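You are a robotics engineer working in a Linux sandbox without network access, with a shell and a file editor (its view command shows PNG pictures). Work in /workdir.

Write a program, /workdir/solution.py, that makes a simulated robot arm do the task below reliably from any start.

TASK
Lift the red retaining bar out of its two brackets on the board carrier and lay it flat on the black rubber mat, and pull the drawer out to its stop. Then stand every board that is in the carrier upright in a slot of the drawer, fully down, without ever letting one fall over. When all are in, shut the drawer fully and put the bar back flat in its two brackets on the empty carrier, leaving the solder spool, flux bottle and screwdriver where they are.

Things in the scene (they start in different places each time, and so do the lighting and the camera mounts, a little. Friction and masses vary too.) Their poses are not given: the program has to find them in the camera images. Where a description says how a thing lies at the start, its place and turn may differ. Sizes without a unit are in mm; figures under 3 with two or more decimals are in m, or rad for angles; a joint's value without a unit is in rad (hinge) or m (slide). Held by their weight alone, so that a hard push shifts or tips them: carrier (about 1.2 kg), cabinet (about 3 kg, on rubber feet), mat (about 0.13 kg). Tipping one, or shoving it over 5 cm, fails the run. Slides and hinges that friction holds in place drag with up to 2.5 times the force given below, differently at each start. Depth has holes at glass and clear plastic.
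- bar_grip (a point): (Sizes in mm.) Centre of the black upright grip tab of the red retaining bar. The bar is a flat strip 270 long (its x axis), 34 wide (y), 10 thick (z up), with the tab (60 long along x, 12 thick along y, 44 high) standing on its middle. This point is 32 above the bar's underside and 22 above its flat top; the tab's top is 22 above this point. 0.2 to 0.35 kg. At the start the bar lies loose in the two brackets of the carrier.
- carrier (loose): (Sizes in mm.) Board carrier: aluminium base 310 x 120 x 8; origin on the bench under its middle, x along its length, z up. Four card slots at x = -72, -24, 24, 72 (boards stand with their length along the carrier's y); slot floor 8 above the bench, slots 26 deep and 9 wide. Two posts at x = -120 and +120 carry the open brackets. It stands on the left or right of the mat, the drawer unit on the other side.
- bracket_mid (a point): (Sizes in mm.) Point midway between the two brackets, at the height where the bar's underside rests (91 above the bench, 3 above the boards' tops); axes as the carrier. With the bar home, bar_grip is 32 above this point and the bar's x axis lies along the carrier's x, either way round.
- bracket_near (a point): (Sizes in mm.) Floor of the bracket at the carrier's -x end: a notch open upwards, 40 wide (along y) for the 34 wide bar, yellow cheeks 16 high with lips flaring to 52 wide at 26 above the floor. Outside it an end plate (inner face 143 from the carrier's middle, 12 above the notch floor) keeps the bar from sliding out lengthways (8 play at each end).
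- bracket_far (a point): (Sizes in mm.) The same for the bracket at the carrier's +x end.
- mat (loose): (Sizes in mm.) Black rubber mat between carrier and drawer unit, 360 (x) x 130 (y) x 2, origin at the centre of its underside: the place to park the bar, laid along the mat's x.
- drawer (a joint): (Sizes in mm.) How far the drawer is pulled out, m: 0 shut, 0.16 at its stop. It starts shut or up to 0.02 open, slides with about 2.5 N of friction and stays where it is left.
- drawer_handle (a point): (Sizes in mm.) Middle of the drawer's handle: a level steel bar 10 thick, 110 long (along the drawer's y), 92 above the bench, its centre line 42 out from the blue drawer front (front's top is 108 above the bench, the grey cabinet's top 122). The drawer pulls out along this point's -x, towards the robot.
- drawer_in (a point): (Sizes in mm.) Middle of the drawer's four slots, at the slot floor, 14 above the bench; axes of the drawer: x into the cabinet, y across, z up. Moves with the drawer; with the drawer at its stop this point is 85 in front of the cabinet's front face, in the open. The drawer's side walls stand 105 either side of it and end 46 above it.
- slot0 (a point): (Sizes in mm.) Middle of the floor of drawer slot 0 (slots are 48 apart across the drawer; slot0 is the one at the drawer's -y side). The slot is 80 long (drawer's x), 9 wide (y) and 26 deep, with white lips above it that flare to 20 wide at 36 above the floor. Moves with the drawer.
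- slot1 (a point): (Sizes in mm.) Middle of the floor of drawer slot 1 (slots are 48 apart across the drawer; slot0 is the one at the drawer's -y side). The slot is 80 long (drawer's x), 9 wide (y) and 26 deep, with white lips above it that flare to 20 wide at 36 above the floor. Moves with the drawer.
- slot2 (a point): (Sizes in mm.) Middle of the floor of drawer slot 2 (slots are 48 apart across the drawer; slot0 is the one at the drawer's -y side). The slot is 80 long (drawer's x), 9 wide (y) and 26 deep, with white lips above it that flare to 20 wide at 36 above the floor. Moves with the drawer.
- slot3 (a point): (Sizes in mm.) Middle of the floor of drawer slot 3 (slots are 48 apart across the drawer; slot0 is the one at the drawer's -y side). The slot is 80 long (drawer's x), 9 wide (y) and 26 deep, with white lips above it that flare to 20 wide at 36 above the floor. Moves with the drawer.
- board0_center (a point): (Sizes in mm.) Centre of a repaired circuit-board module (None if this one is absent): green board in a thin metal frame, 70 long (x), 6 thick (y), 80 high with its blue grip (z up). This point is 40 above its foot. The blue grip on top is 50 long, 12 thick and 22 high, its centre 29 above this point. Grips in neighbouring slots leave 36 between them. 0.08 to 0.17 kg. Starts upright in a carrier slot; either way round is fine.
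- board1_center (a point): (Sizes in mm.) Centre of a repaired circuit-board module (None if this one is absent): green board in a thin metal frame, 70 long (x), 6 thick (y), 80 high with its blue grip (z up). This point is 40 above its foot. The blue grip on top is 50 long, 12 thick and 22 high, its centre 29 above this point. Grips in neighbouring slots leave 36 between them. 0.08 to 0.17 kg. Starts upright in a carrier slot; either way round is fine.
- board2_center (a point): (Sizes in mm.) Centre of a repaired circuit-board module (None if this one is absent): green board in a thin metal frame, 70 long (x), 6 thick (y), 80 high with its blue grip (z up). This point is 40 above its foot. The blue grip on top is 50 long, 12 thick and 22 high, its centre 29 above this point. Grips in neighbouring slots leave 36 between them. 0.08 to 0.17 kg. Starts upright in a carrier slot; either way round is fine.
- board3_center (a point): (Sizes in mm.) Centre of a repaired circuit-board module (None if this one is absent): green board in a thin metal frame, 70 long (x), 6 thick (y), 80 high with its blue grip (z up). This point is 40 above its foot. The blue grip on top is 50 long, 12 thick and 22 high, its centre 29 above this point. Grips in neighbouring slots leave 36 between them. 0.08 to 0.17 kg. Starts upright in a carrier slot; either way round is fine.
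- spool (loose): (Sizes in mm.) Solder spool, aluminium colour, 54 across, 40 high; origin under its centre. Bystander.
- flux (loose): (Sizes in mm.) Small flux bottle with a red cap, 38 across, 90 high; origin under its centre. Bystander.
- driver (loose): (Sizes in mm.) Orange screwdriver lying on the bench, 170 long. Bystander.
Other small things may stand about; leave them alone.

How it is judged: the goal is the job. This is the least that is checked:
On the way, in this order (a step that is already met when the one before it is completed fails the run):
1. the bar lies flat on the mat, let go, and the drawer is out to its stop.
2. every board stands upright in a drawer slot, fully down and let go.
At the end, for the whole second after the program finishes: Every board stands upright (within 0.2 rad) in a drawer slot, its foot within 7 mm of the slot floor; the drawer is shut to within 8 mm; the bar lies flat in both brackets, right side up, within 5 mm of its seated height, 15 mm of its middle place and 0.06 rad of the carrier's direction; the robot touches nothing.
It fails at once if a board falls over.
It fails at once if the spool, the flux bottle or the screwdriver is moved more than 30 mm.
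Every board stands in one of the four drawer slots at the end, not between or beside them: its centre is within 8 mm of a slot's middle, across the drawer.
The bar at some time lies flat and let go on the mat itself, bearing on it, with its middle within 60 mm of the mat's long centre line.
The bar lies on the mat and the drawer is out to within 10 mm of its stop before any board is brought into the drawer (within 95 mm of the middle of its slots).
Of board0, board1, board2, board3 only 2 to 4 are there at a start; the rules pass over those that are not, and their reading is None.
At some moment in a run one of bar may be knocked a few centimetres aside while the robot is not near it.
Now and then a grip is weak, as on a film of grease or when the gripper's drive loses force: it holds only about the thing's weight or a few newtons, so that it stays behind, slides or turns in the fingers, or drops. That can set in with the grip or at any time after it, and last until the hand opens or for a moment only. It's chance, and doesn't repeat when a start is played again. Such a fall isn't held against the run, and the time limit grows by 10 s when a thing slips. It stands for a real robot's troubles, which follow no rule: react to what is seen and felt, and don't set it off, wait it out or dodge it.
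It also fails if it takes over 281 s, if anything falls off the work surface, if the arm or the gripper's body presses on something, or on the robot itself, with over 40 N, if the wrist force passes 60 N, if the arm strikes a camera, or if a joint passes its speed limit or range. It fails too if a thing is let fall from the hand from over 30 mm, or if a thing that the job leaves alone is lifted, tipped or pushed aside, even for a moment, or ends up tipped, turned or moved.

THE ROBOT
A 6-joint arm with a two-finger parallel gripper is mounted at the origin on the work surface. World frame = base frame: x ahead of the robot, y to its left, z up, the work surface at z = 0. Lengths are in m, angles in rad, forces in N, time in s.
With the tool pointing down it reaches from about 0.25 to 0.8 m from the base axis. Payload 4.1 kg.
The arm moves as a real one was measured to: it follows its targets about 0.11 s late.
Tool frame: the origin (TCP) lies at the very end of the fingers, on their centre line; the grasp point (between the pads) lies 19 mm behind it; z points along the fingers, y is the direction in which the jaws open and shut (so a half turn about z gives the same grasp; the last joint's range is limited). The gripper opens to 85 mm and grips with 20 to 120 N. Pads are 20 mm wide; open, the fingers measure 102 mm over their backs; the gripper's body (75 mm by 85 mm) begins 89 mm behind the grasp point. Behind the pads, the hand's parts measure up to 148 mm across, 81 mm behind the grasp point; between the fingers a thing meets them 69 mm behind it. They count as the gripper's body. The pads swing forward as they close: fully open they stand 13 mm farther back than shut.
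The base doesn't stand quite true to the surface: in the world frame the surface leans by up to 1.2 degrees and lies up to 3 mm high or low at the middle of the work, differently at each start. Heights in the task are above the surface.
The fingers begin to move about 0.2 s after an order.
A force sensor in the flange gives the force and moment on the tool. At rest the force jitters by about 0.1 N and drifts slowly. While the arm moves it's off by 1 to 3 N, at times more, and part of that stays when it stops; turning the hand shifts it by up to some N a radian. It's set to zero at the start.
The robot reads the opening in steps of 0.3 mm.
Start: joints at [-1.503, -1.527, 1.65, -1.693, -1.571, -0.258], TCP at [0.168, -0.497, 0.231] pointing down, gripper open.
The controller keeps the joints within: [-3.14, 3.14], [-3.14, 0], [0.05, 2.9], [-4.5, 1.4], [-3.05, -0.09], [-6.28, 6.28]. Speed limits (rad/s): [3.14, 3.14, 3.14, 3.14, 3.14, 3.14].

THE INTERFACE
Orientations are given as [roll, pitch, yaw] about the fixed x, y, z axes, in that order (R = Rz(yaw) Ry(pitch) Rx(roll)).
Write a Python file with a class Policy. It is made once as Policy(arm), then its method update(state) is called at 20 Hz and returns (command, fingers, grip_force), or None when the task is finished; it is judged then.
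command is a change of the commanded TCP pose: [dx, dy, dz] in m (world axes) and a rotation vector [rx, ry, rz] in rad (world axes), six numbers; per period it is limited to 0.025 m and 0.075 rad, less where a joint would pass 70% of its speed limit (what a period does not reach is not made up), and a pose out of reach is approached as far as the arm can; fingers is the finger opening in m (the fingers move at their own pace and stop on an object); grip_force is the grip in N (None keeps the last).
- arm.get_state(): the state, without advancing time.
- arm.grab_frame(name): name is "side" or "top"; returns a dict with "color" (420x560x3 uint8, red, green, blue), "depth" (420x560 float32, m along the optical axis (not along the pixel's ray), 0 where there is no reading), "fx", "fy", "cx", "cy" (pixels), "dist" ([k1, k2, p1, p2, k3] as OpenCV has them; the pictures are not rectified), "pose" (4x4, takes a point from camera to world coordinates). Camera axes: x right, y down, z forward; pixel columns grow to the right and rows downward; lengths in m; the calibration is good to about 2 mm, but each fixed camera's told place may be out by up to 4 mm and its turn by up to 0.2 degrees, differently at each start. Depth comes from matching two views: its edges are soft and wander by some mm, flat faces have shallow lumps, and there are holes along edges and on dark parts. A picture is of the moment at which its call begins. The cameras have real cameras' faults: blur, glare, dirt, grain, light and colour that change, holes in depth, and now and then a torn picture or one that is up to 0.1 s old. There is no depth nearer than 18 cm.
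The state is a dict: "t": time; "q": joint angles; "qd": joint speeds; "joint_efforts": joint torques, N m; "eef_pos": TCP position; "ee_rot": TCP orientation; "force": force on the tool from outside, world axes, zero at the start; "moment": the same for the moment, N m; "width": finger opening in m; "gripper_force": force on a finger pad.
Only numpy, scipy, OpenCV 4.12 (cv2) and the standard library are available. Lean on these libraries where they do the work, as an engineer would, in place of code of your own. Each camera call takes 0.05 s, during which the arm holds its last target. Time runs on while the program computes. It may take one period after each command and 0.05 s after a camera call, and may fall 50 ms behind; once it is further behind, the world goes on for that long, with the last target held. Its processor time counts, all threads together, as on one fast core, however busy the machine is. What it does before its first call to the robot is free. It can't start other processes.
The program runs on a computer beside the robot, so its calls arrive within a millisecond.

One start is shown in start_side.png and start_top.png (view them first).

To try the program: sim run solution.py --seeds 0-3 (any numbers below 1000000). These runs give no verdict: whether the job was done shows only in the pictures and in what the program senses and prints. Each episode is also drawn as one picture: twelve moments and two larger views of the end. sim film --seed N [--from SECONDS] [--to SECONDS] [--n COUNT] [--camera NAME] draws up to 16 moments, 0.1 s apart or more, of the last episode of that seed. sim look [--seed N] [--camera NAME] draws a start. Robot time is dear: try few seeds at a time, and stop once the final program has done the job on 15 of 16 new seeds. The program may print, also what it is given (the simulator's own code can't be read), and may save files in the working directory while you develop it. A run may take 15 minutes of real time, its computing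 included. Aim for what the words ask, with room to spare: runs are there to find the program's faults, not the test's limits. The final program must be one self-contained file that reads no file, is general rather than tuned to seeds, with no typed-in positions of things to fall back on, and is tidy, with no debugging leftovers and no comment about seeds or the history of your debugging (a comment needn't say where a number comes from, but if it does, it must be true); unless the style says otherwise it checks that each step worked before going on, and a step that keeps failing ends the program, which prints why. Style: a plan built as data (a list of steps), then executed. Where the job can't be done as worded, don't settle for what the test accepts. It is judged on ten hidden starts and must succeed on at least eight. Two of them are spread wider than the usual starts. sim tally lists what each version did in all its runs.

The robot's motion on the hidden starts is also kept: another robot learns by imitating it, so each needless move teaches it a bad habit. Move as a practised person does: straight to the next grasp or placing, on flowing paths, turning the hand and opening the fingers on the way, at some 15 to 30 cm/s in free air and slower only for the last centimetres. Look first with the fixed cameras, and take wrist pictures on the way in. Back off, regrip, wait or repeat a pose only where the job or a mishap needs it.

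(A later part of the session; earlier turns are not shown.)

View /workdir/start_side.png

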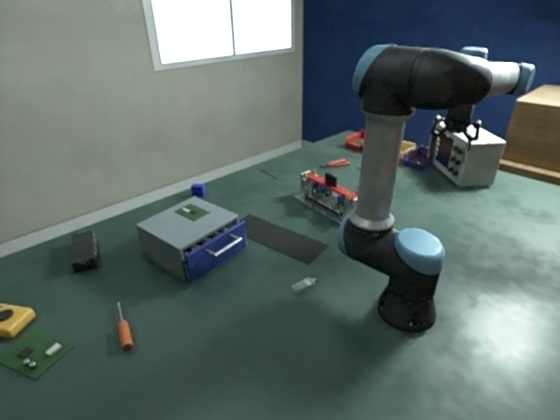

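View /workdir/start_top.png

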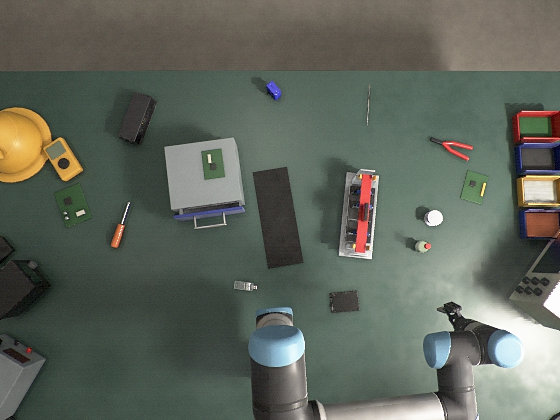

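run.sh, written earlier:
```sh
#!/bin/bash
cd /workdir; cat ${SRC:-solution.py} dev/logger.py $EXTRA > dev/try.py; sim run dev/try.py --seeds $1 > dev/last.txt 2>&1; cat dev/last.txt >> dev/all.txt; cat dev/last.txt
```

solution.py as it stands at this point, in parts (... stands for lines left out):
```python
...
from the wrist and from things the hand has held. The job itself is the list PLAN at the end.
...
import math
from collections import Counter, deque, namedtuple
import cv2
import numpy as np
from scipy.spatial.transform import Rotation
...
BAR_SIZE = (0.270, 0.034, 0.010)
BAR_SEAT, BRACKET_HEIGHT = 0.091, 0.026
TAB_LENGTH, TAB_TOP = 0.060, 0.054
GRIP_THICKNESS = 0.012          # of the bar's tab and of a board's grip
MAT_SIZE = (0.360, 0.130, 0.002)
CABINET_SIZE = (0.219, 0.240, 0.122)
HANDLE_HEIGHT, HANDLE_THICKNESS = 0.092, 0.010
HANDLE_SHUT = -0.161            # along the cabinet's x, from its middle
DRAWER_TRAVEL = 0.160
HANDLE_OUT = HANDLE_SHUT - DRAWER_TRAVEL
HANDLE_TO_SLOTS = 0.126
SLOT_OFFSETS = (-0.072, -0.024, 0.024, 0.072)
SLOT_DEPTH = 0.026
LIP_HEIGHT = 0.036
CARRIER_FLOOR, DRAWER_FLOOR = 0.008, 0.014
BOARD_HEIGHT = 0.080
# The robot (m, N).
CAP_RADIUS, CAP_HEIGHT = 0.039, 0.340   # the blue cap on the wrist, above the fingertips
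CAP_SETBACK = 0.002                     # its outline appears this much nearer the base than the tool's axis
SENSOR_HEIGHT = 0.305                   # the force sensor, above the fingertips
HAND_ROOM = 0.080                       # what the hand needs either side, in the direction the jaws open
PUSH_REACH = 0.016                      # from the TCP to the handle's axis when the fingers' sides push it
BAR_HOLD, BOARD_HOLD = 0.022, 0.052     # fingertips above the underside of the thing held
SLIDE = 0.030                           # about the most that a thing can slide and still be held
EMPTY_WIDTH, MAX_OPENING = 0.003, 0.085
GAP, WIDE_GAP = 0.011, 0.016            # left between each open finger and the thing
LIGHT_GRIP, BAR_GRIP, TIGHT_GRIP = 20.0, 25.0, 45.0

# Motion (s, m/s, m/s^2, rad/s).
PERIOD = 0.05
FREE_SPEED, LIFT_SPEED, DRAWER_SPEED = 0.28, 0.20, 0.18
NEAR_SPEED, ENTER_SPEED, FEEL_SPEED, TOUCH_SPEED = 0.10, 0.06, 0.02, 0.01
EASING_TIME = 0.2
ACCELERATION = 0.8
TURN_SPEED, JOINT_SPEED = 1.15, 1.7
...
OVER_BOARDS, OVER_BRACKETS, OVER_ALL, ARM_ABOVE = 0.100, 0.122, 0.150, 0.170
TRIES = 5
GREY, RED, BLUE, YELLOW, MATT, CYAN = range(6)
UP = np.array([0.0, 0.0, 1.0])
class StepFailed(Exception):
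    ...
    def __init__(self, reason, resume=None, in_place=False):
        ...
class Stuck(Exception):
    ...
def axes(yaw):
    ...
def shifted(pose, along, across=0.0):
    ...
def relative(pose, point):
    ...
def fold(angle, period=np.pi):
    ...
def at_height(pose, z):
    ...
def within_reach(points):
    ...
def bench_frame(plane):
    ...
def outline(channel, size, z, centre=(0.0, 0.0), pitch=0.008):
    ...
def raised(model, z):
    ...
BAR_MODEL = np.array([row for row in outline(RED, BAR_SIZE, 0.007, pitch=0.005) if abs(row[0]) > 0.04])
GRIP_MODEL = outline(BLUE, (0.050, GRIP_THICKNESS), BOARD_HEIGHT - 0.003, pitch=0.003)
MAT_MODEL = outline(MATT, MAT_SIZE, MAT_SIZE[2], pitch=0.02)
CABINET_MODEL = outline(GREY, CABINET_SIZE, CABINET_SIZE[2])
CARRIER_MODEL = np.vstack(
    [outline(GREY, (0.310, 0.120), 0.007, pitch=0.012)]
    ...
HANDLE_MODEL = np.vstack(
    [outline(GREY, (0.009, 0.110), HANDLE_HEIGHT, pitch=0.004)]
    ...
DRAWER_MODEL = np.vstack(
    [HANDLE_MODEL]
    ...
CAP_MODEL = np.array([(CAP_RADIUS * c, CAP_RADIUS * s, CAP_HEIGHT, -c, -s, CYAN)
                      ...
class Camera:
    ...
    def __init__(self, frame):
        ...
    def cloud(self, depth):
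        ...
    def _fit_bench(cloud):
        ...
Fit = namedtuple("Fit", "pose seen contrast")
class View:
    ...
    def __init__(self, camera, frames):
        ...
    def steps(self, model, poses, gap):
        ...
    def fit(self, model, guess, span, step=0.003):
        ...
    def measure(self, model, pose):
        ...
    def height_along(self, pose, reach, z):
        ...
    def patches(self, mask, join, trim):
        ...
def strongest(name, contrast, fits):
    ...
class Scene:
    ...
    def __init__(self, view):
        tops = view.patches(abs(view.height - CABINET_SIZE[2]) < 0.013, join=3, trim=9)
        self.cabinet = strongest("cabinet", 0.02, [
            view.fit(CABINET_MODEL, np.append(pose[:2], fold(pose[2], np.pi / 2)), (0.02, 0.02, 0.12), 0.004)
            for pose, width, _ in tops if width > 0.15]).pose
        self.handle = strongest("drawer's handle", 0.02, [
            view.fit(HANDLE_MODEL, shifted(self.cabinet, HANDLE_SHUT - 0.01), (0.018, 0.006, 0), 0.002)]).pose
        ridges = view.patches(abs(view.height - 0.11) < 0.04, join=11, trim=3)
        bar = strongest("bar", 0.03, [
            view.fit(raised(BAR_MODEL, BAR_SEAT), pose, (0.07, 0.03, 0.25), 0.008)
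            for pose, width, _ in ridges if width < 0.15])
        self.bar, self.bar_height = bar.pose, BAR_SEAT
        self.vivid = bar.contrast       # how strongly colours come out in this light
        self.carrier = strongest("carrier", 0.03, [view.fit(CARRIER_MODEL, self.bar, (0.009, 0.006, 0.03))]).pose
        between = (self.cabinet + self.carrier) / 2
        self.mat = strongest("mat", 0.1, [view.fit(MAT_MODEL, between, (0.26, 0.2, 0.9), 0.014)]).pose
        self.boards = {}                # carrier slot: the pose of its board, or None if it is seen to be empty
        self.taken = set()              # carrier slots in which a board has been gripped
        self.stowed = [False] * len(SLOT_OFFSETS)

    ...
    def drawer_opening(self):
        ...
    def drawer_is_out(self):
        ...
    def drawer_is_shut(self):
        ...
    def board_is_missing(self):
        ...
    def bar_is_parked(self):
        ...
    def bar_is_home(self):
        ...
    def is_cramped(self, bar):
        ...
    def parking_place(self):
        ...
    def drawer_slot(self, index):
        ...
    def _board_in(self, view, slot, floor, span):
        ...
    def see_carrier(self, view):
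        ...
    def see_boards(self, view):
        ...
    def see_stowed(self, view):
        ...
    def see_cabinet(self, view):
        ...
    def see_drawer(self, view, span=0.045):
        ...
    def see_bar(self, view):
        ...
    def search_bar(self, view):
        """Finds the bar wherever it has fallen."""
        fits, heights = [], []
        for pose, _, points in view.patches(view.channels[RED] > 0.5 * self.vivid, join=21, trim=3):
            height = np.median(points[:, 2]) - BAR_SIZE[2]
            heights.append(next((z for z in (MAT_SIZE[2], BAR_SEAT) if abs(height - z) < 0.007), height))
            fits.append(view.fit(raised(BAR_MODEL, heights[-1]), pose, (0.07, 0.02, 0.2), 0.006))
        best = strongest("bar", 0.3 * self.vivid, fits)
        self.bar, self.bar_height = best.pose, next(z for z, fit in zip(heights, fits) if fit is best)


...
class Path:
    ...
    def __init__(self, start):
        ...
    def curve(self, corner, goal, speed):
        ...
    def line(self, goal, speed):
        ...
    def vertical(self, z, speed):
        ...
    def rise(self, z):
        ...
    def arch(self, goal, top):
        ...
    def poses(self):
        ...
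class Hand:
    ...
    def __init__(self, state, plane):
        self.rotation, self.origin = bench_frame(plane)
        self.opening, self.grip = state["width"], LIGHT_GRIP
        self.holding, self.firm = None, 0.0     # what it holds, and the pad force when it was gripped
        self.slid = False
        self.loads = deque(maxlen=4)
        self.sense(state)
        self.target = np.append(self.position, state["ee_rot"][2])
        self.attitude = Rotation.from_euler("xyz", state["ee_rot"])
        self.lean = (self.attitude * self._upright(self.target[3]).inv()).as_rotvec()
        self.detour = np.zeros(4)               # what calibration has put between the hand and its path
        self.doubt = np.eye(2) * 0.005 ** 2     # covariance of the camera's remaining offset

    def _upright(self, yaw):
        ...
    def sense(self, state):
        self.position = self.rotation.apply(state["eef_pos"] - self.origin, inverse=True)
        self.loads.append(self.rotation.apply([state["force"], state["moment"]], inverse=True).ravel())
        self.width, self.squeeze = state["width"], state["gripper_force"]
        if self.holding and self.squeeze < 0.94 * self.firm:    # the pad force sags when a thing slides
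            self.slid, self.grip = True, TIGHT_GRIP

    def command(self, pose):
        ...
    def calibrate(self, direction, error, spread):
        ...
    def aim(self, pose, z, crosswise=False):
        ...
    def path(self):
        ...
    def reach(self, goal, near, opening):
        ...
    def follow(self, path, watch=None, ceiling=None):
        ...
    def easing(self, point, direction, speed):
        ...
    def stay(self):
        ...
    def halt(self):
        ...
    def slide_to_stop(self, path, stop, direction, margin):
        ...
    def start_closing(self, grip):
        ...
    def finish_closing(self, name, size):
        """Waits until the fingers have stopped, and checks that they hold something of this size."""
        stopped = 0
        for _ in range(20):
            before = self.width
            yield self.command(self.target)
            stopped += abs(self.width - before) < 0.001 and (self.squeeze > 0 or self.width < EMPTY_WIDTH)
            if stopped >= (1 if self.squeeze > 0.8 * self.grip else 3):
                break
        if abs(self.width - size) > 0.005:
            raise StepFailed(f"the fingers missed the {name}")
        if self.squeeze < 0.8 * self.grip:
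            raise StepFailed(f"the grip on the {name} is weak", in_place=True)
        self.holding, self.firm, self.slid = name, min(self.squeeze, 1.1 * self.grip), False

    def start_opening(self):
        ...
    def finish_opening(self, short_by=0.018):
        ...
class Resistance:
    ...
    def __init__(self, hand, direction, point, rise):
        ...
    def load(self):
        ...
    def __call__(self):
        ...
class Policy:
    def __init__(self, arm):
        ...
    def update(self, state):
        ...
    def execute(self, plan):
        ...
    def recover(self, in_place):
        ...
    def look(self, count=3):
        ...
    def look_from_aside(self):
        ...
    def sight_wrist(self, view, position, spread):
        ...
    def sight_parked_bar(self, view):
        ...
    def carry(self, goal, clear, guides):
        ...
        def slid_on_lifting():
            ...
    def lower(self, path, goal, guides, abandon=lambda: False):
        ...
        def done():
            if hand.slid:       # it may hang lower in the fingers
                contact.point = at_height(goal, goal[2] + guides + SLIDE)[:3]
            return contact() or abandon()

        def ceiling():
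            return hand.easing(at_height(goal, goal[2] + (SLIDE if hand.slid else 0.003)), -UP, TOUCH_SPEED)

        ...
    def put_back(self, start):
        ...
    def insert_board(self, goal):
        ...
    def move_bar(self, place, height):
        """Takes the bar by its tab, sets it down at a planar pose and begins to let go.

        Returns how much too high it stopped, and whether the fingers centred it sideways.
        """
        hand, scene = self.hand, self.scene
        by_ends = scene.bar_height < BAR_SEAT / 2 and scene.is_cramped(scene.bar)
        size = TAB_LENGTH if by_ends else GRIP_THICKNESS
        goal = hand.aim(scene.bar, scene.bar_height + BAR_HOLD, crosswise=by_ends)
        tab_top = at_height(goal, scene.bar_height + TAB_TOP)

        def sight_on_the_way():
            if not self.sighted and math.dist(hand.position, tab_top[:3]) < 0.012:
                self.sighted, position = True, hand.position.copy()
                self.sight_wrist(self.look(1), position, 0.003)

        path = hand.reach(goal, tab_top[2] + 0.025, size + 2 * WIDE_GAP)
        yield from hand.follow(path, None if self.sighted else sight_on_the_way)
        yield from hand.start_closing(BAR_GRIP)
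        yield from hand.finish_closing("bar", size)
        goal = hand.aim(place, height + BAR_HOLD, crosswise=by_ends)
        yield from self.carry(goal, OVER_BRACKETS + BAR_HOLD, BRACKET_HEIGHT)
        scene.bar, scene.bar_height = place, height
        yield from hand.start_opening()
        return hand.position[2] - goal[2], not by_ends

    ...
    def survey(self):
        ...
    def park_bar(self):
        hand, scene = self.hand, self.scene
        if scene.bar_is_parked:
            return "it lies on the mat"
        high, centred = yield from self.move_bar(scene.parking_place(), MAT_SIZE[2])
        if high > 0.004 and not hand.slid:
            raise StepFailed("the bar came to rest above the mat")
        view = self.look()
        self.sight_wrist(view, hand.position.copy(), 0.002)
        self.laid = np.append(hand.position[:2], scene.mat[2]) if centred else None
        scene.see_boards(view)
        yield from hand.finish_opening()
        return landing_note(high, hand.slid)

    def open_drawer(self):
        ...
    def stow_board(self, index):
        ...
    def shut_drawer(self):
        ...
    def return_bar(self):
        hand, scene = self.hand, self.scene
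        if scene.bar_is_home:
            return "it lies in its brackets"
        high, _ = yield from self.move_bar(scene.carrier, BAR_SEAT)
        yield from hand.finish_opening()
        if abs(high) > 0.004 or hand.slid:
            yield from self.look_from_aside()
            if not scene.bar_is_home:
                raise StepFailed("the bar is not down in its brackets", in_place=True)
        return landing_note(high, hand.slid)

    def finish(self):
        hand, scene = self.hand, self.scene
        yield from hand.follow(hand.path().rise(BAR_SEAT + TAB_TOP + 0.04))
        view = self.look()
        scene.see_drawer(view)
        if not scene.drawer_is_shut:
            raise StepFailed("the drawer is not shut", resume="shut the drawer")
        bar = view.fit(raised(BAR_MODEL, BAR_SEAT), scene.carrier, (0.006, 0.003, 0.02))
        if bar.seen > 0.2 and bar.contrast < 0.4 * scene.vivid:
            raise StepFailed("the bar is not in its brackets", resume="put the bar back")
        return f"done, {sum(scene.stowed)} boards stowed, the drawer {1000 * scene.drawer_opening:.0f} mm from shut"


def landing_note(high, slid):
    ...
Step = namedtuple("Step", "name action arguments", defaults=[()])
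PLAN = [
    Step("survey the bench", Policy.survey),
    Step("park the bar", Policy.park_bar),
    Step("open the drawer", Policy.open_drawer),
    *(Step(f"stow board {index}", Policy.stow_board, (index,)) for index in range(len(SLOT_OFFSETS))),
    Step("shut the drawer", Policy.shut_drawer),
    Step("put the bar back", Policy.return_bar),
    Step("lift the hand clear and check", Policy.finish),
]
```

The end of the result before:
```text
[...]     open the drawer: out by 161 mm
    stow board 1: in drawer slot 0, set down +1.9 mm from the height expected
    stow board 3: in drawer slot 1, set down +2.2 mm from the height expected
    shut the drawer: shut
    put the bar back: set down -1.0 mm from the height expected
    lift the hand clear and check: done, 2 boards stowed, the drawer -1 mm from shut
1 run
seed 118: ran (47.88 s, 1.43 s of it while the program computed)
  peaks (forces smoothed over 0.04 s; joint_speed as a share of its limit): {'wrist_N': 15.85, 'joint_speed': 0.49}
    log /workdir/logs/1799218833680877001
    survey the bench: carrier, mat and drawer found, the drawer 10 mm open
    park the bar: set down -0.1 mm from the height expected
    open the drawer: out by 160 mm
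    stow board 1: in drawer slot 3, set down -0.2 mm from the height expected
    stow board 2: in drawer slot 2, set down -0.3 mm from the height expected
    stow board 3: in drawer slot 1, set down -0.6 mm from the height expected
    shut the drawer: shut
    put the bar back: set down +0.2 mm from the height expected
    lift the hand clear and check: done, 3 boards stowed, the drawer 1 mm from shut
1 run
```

```bash
cd /workdir; cat > dev/inject2.py <<'E'

_sense = Hand.sense
_st = {'n': 0, 'last': None, 'start': None, 'fired': False, 'drop': 0}
def _s(self, state):
    _sense(self, state)
    if self.holding != _st['last']:
        _st['last'] = self.holding
        if self.holding: _st['n'] += 1; _st['start'] = self.position.copy(); _st['fired'] = False; _st[self.holding] = _st.get(self.holding, 0) + 1
    if _st['drop']:
        _st['drop'] -= 1
        if _st['drop'] == 0: self.opening = 0.0
    if self.holding and not _st['fired']:
        d = math.dist(self.position[:2], _st['start'][:2])
        if self.holding == 'board' and _st['board'] == 1 and d > .1: _st['fired'] = self.slid = True; self.grip = TIGHT_GRIP; print('INJECT slid')
        if self.holding == 'board' and _st['board'] == 2 and self.position[2] > _st['start'][2] + .035: _st['fired'] = self.slid = True; self.grip = TIGHT_GRIP; print('INJECT late slid')
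        if self.holding == 'bar' and _st['bar'] in (1, 3) and d > (.03 if _st['bar'] == 1 else .02): _st['fired'] = True; self.opening = .02; _st['drop'] = 3; print('INJECT drop', state['t'])
Hand.sense = _s
E
EXTRA=dev/inject2.py dev/run.sh 10 | grep -v -E 'none there|printed'
```

```text
seed 10: ran (69.13 s, 0.53 s of it while the program computed)
  peaks (forces smoothed over 0.04 s; joint_speed as a share of its limit): {'wrist_N': 18.53, 'joint_speed': 0.29}
    log /workdir/logs/1799218950260880780
    survey the bench: carrier, mat and drawer found, the drawer 4 mm open
    INJECT drop 4.5667
    park the bar: trying again, because the bar slipped out of the fingers
    park the bar: set down +1.7 mm from the height expected
    open the drawer: out by 161 mm
    INJECT slid
    stow board 1: in drawer slot 0, set down -0.8 mm from the height expected, after sliding in the fingers
    INJECT late slid
    stow board 2: trying again, because the board slid in the fingers
    stow board 2: in drawer slot 1, set down -1.2 mm from the height expected
    stow board 3: in drawer slot 2, set down -1.3 mm from the height expected
    shut the drawer: shut
    INJECT drop 58.0167
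    put the bar back: trying again, because the bar slipped out of the fingers
    put the bar back: set down +2.6 mm from the height expected
    lift the hand clear and check: done, 3 boards stowed, the drawer 0 mm from shut
seed 10 drawn, picture: /workdir/pics/film_74_10.png
1 run
```

```bash
cd /workdir; sim film --seed 10 --from 4.6 --to 13 --n 8 --camera side; cp pics/$(ls -t pics | head -1) dev/a.png; sim film --seed 10 --from 58 --to 69 --n 8 --camera top; cp pics/$(ls -t pics | head -1) dev/b.png; sim tally | tail -4
```

View /workdir/dev/a.png

View /workdir/dev/b.png

```text
picture: /workdir/pics/part_1_10.png
picture: /workdir/pics/part_2_10.png
version 12, dev/grab.py: 36 runs, on seeds 100-135; peak wrist force 0 N, highest fall 0 mm, largest shift of a thing to be left alone 0 mm
version 13, dev/try.py: 4 runs, on seeds 118,120,126-127; peak wrist force 26 N, highest fall 0 mm, largest shift of a thing to be left alone 0 mm
version 14, dev/try.py: 1 runs, on seeds 10; peak wrist force 18 N, highest fall 118 mm, largest shift of a thing to be left alone 0 mm
The program as it stands hasn't run.
```

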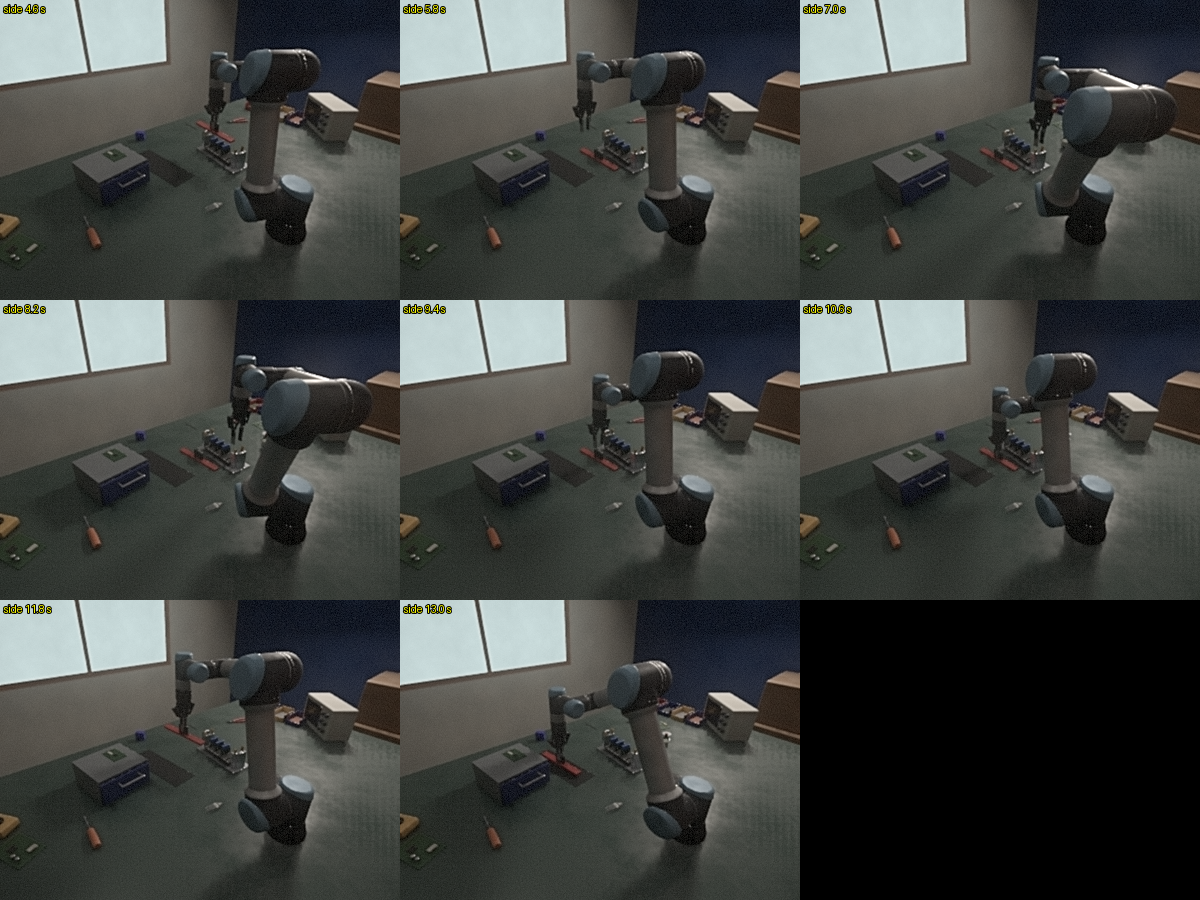

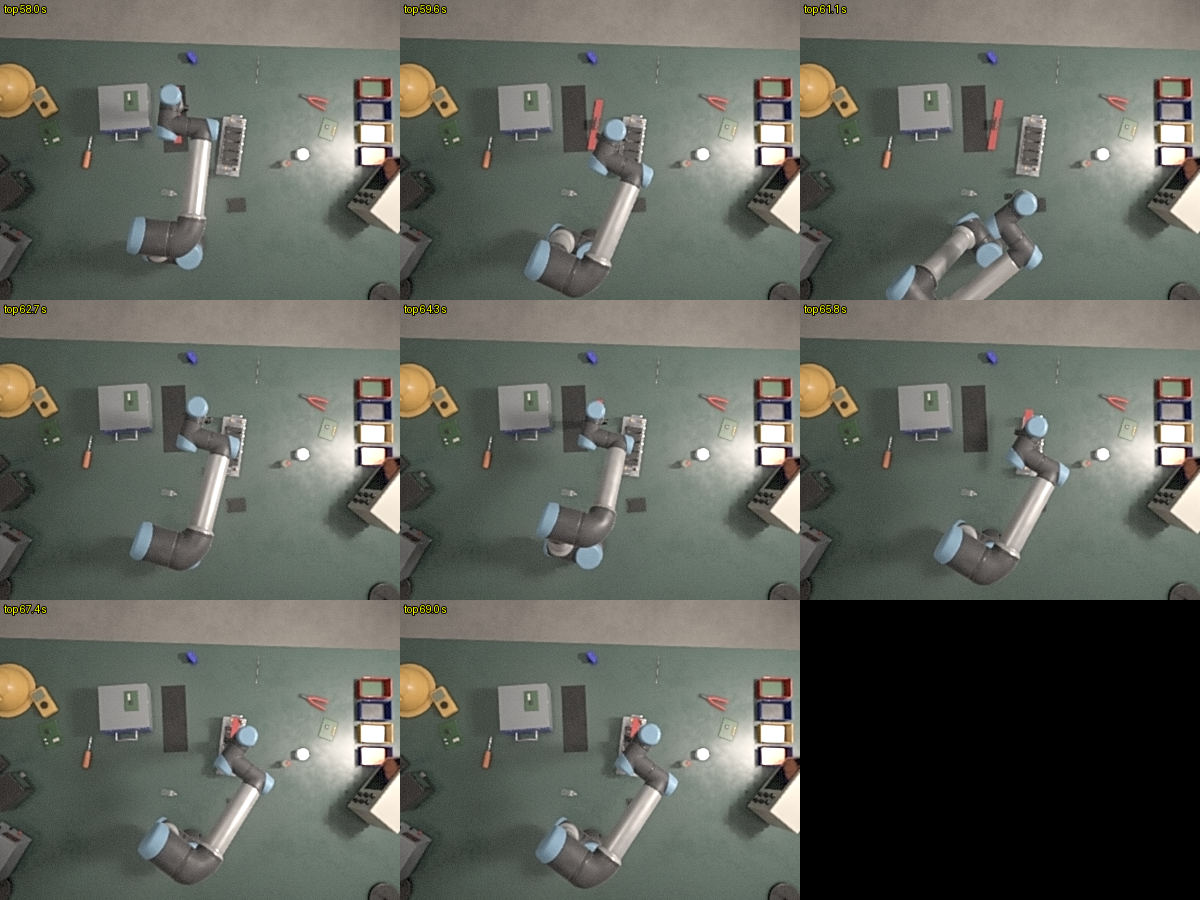

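```bash
cd /workdir; python3 - <<'E'
s=open('solution.py').read()
def rep(a,b):
    global s
    assert s.count(a)==1,(s.count(a),a); s=s.replace(a,b)
rep('''        self.slid = False
''','''        self.slid, self.play = False, PLAY      # play: how much lower than planned the thing may hang
''')
rep('self.slid, self.grip = True, TIGHT_GRIP','self.slid, self.play, self.grip = True, SLIDE, TIGHT_GRIP')
rep('''        self.holding, self.firm, self.slid = name, min(self.squeeze, 1.1 * self.grip), False
''','''        self.holding, self.firm = name, min(self.squeeze, 1.1 * self.grip)
        self.slid, self.play = False, PLAY
''')
rep('''SLIDE = 0.030                           # about the most that a thing can slide and still be held
''','''PLAY = 0.003                            # doubt about the height at which a thing held will come to bear
SLIDE = 0.030                           # about the most that a thing can slide and still be held
''')
rep('''            if hand.slid:       # it may hang lower in the fingers
                contact.point = at_height(goal, goal[2] + guides + SLIDE)[:3]
''','''            contact.point = at_height(goal, goal[2] + guides + hand.play - PLAY)[:3]
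''')
rep('goal[2] + (SLIDE if hand.slid else 0.003))','goal[2] + hand.play)')
rep('''        self.bar, self.bar_height = bar.pose, BAR_SEAT
''','''        self.bar, self.bar_height = bar.pose, BAR_SEAT
        self.bar_astray = False         # whether it was found where it may not lie flat
''')
rep('''zip(heights, fits) if fit is best)
''','''zip(heights, fits) if fit is best)
        self.bar_astray = not (self.bar_is_parked or self.bar_is_home)
''')
rep('''        yield from hand.finish_closing("bar", size)
''','''        yield from hand.finish_closing("bar", size)
        if scene.bar_astray:
            hand.play = SLIDE
''')
rep('scene.bar, scene.bar_height = place, height\n','scene.bar, scene.bar_height, scene.bar_astray = place, height, False\n')
rep('if high > 0.004 and not hand.slid:','if high > hand.play + 0.001:')
rep('if abs(high) > 0.004 or hand.slid:','if abs(high) > 0.004 or hand.play > PLAY:')
rep('''        return f"done, {sum(scene.stowed)} boards stowed, the drawer {1000 * scene.drawer_opening:.0f} mm from shut"''','''        gap = max(scene.drawer_opening, 0)
        return f"done, {sum(scene.stowed)} boards stowed, the drawer {1000 * gap:.0f} mm from shut"''')
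open('solution.py','w').write(s)
E
awk 'length>120{print FILENAME": "FNR}' solution.py; sim run solution.py --seeds 2000-2007 > dev/f1.txt; grep -v -E 'none there|printed|drawn|survey' dev/f1.txt | sed 's/ from the height expected//; s/peaks (.*limit)://'
```

```text
seed 2000: ran (39.98 s, 0.33 s of it while the program computed)
   {'wrist_N': 23.96, 'joint_speed': 0.29}
    park the bar: set down -0.2 mm
    open the drawer: out by 161 mm
    stow board 2: in drawer slot 3, set down -0.6 mm
    stow board 3: in drawer slot 2, set down -0.6 mm
    shut the drawer: shut; the bar has been knocked 53 mm
    put the bar back: set down +0.4 mm
    lift the hand clear and check: done, 2 boards stowed, the drawer 0 mm from shut
seed 2001: ran (50.0 s, 0.5 s of it while the program computed)
   {'wrist_N': 16.24, 'joint_speed': 0.26}
    park the bar: set down -0.2 mm
    open the drawer: out by 161 mm
    stow board 0: in drawer slot 3, set down -0.1 mm
    stow board 1: in drawer slot 2, set down -0.2 mm
    stow board 2: in drawer slot 1, set down -0.2 mm
    shut the drawer: shut
    put the bar back: trying again, because the bar slid in the fingers
    put the bar back: set down +0.4 mm
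    lift the hand clear and check: done, 3 boards stowed, the drawer 0 mm from shut
seed 2002: ran (52.78 s, 0.38 s of it while the program computed)
   {'wrist_N': 24.74, 'joint_speed': 0.27}
    park the bar: set down -0.0 mm
    open the drawer: out by 161 mm
    stow board 0: in drawer slot 3, set down -0.1 mm
    stow board 1: in drawer slot 2, set down -0.1 mm
    stow board 2: in drawer slot 1, set down -0.2 mm
    stow board 3: in drawer slot 0, set down -0.2 mm
    shut the drawer: shut
    put the bar back: set down +0.2 mm
    lift the hand clear and check: done, 4 boards stowed, the drawer 0 mm from shut
seed 2003: ran (44.04 s, 0.34 s of it while the program computed)
   {'wrist_N': 22.12, 'joint_speed': 0.27}
    park the bar: set down +1.1 mm
    open the drawer: out by 161 mm
    stow board 0: trying again, because the board slid in the fingers
    stow board 0: in drawer slot 3, set down +1.3 mm
    stow board 3: in drawer slot 2, set down +1.3 mm
    shut the drawer: shut
    put the bar back: set down +3.1 mm
    lift the hand clear and check: done, 2 boards stowed, the drawer 0 mm from shut
seed 2004: ran (69.28 s, 2.28 s of it while the program computed)
   {'wrist_N': 17.34, 'joint_speed': 0.28}
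    park the bar: set down +0.2 mm
    open the drawer: out by 160 mm
    stow board 0: in drawer slot 3, set down +0.7 mm
    stow board 1: in drawer slot 2, set down +0.8 mm
    stow board 2: in drawer slot 1, set down +0.9 mm
    stow board 3: in drawer slot 0, set down +0.9 mm
    shut the drawer: shut
    put the bar back: trying again, because the fingers missed the bar
    put the bar back: trying again, because the bar slid in the fingers
    put the bar back: set down -0.2 mm
    lift the hand clear and check: done, 4 boards stowed, the drawer 0 mm from shut
seed 2005: ran (47.9 s, 1.25 s of it while the program computed)
   {'wrist_N': 18.55, 'joint_speed': 0.26}
    park the bar: set down -0.2 mm
    open the drawer: out by 162 mm
    stow board 0: in drawer slot 0, set down -0.3 mm
    stow board 2: in drawer slot 1, set down -0.7 mm
    stow board 3: in drawer slot 2, set down -6.7 mm
    shut the drawer: shut
    put the bar back: set down +0.5 mm
    lift the hand clear and check: done, 3 boards stowed, the drawer 0 mm from shut
seed 2006: ran (47.81 s, 0.41 s of it while the program computed)
   {'wrist_N': 20.48, 'joint_speed': 0.27}
    park the bar: set down +0.4 mm
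    open the drawer: out by 160 mm
    stow board 0: in drawer slot 0, set down +0.4 mm
    stow board 1: in drawer slot 1, set down +0.8 mm
    stow board 2: in drawer slot 2, set down +1.2 mm
    shut the drawer: shut; the bar has been knocked 83 mm
    put the bar back: trying again, because the bar slid in the fingers
    put the bar back: set down +0.3 mm
    lift the hand clear and check: done, 3 boards stowed, the drawer 0 mm from shut
seed 2007: ran (53.38 s, 0.48 s of it while the program computed)
   {'wrist_N': 14.98, 'joint_speed': 0.48}
    park the bar: set down -0.6 mm
    open the drawer: out by 161 mm
    stow board 1: in drawer slot 3, set down -0.8 mm
    stow board 2: in drawer slot 2, set down -1.0 mm
    stow board 3: in drawer slot 1, set down -1.1 mm
    shut the drawer: shut; the bar has been knocked 74 mm
    put the bar back: set down +0.8 mm
    lift the hand clear and check: done, 3 boards stowed, the drawer 0 mm from shut
8 run
```

```bash
cd /workdir; grep drawn dev/f1.txt; sim film --seed 2004 --from 46 --to 57 --n 12 --camera side; cp pics/$(ls -t pics | head -1) dev/a.png; sim film --seed 2004 --from 44 --to 55 --n 12 --camera top; cp pics/$(ls -t pics | head -1) dev/b.png; cp $(ls pics/film_*_2003.png | tail -1) dev/c.png; sim tally | tail -3
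```

View /workdir/dev/a.png

View /workdir/dev/b.png

View /workdir/dev/c.png

```text
seed 2000 drawn, picture: /workdir/pics/film_82_2000.png
seed 2001 drawn, picture: /workdir/pics/film_82_2001.png
seed 2002 drawn, picture: /workdir/pics/film_82_2002.png
seed 2003 drawn, picture: /workdir/pics/film_82_2003.png
seed 2004 drawn, picture: /workdir/pics/film_82_2004.png
seed 2005 drawn, picture: /workdir/pics/film_82_2005.png
seed 2006 drawn, picture: /workdir/pics/film_82_2006.png
seed 2007 drawn, picture: /workdir/pics/film_82_2007.png
picture: /workdir/pics/part_3_2004.png
picture: /workdir/pics/part_4_2004.png
version 13, dev/try.py: 4 runs, on seeds 118,120,126-127; peak wrist force 26 N, highest fall 0 mm, largest shift of a thing to be left alone 0 mm
version 14, dev/try.py: 1 runs, on seeds 10; peak wrist force 18 N, highest fall 118 mm, largest shift of a thing to be left alone 0 mm
version 15, solution.py as it stands: 8 runs, on seeds 2000-2007; peak wrist force 25 N, highest fall 0 mm, largest shift of a thing to be left alone 0 mm
```

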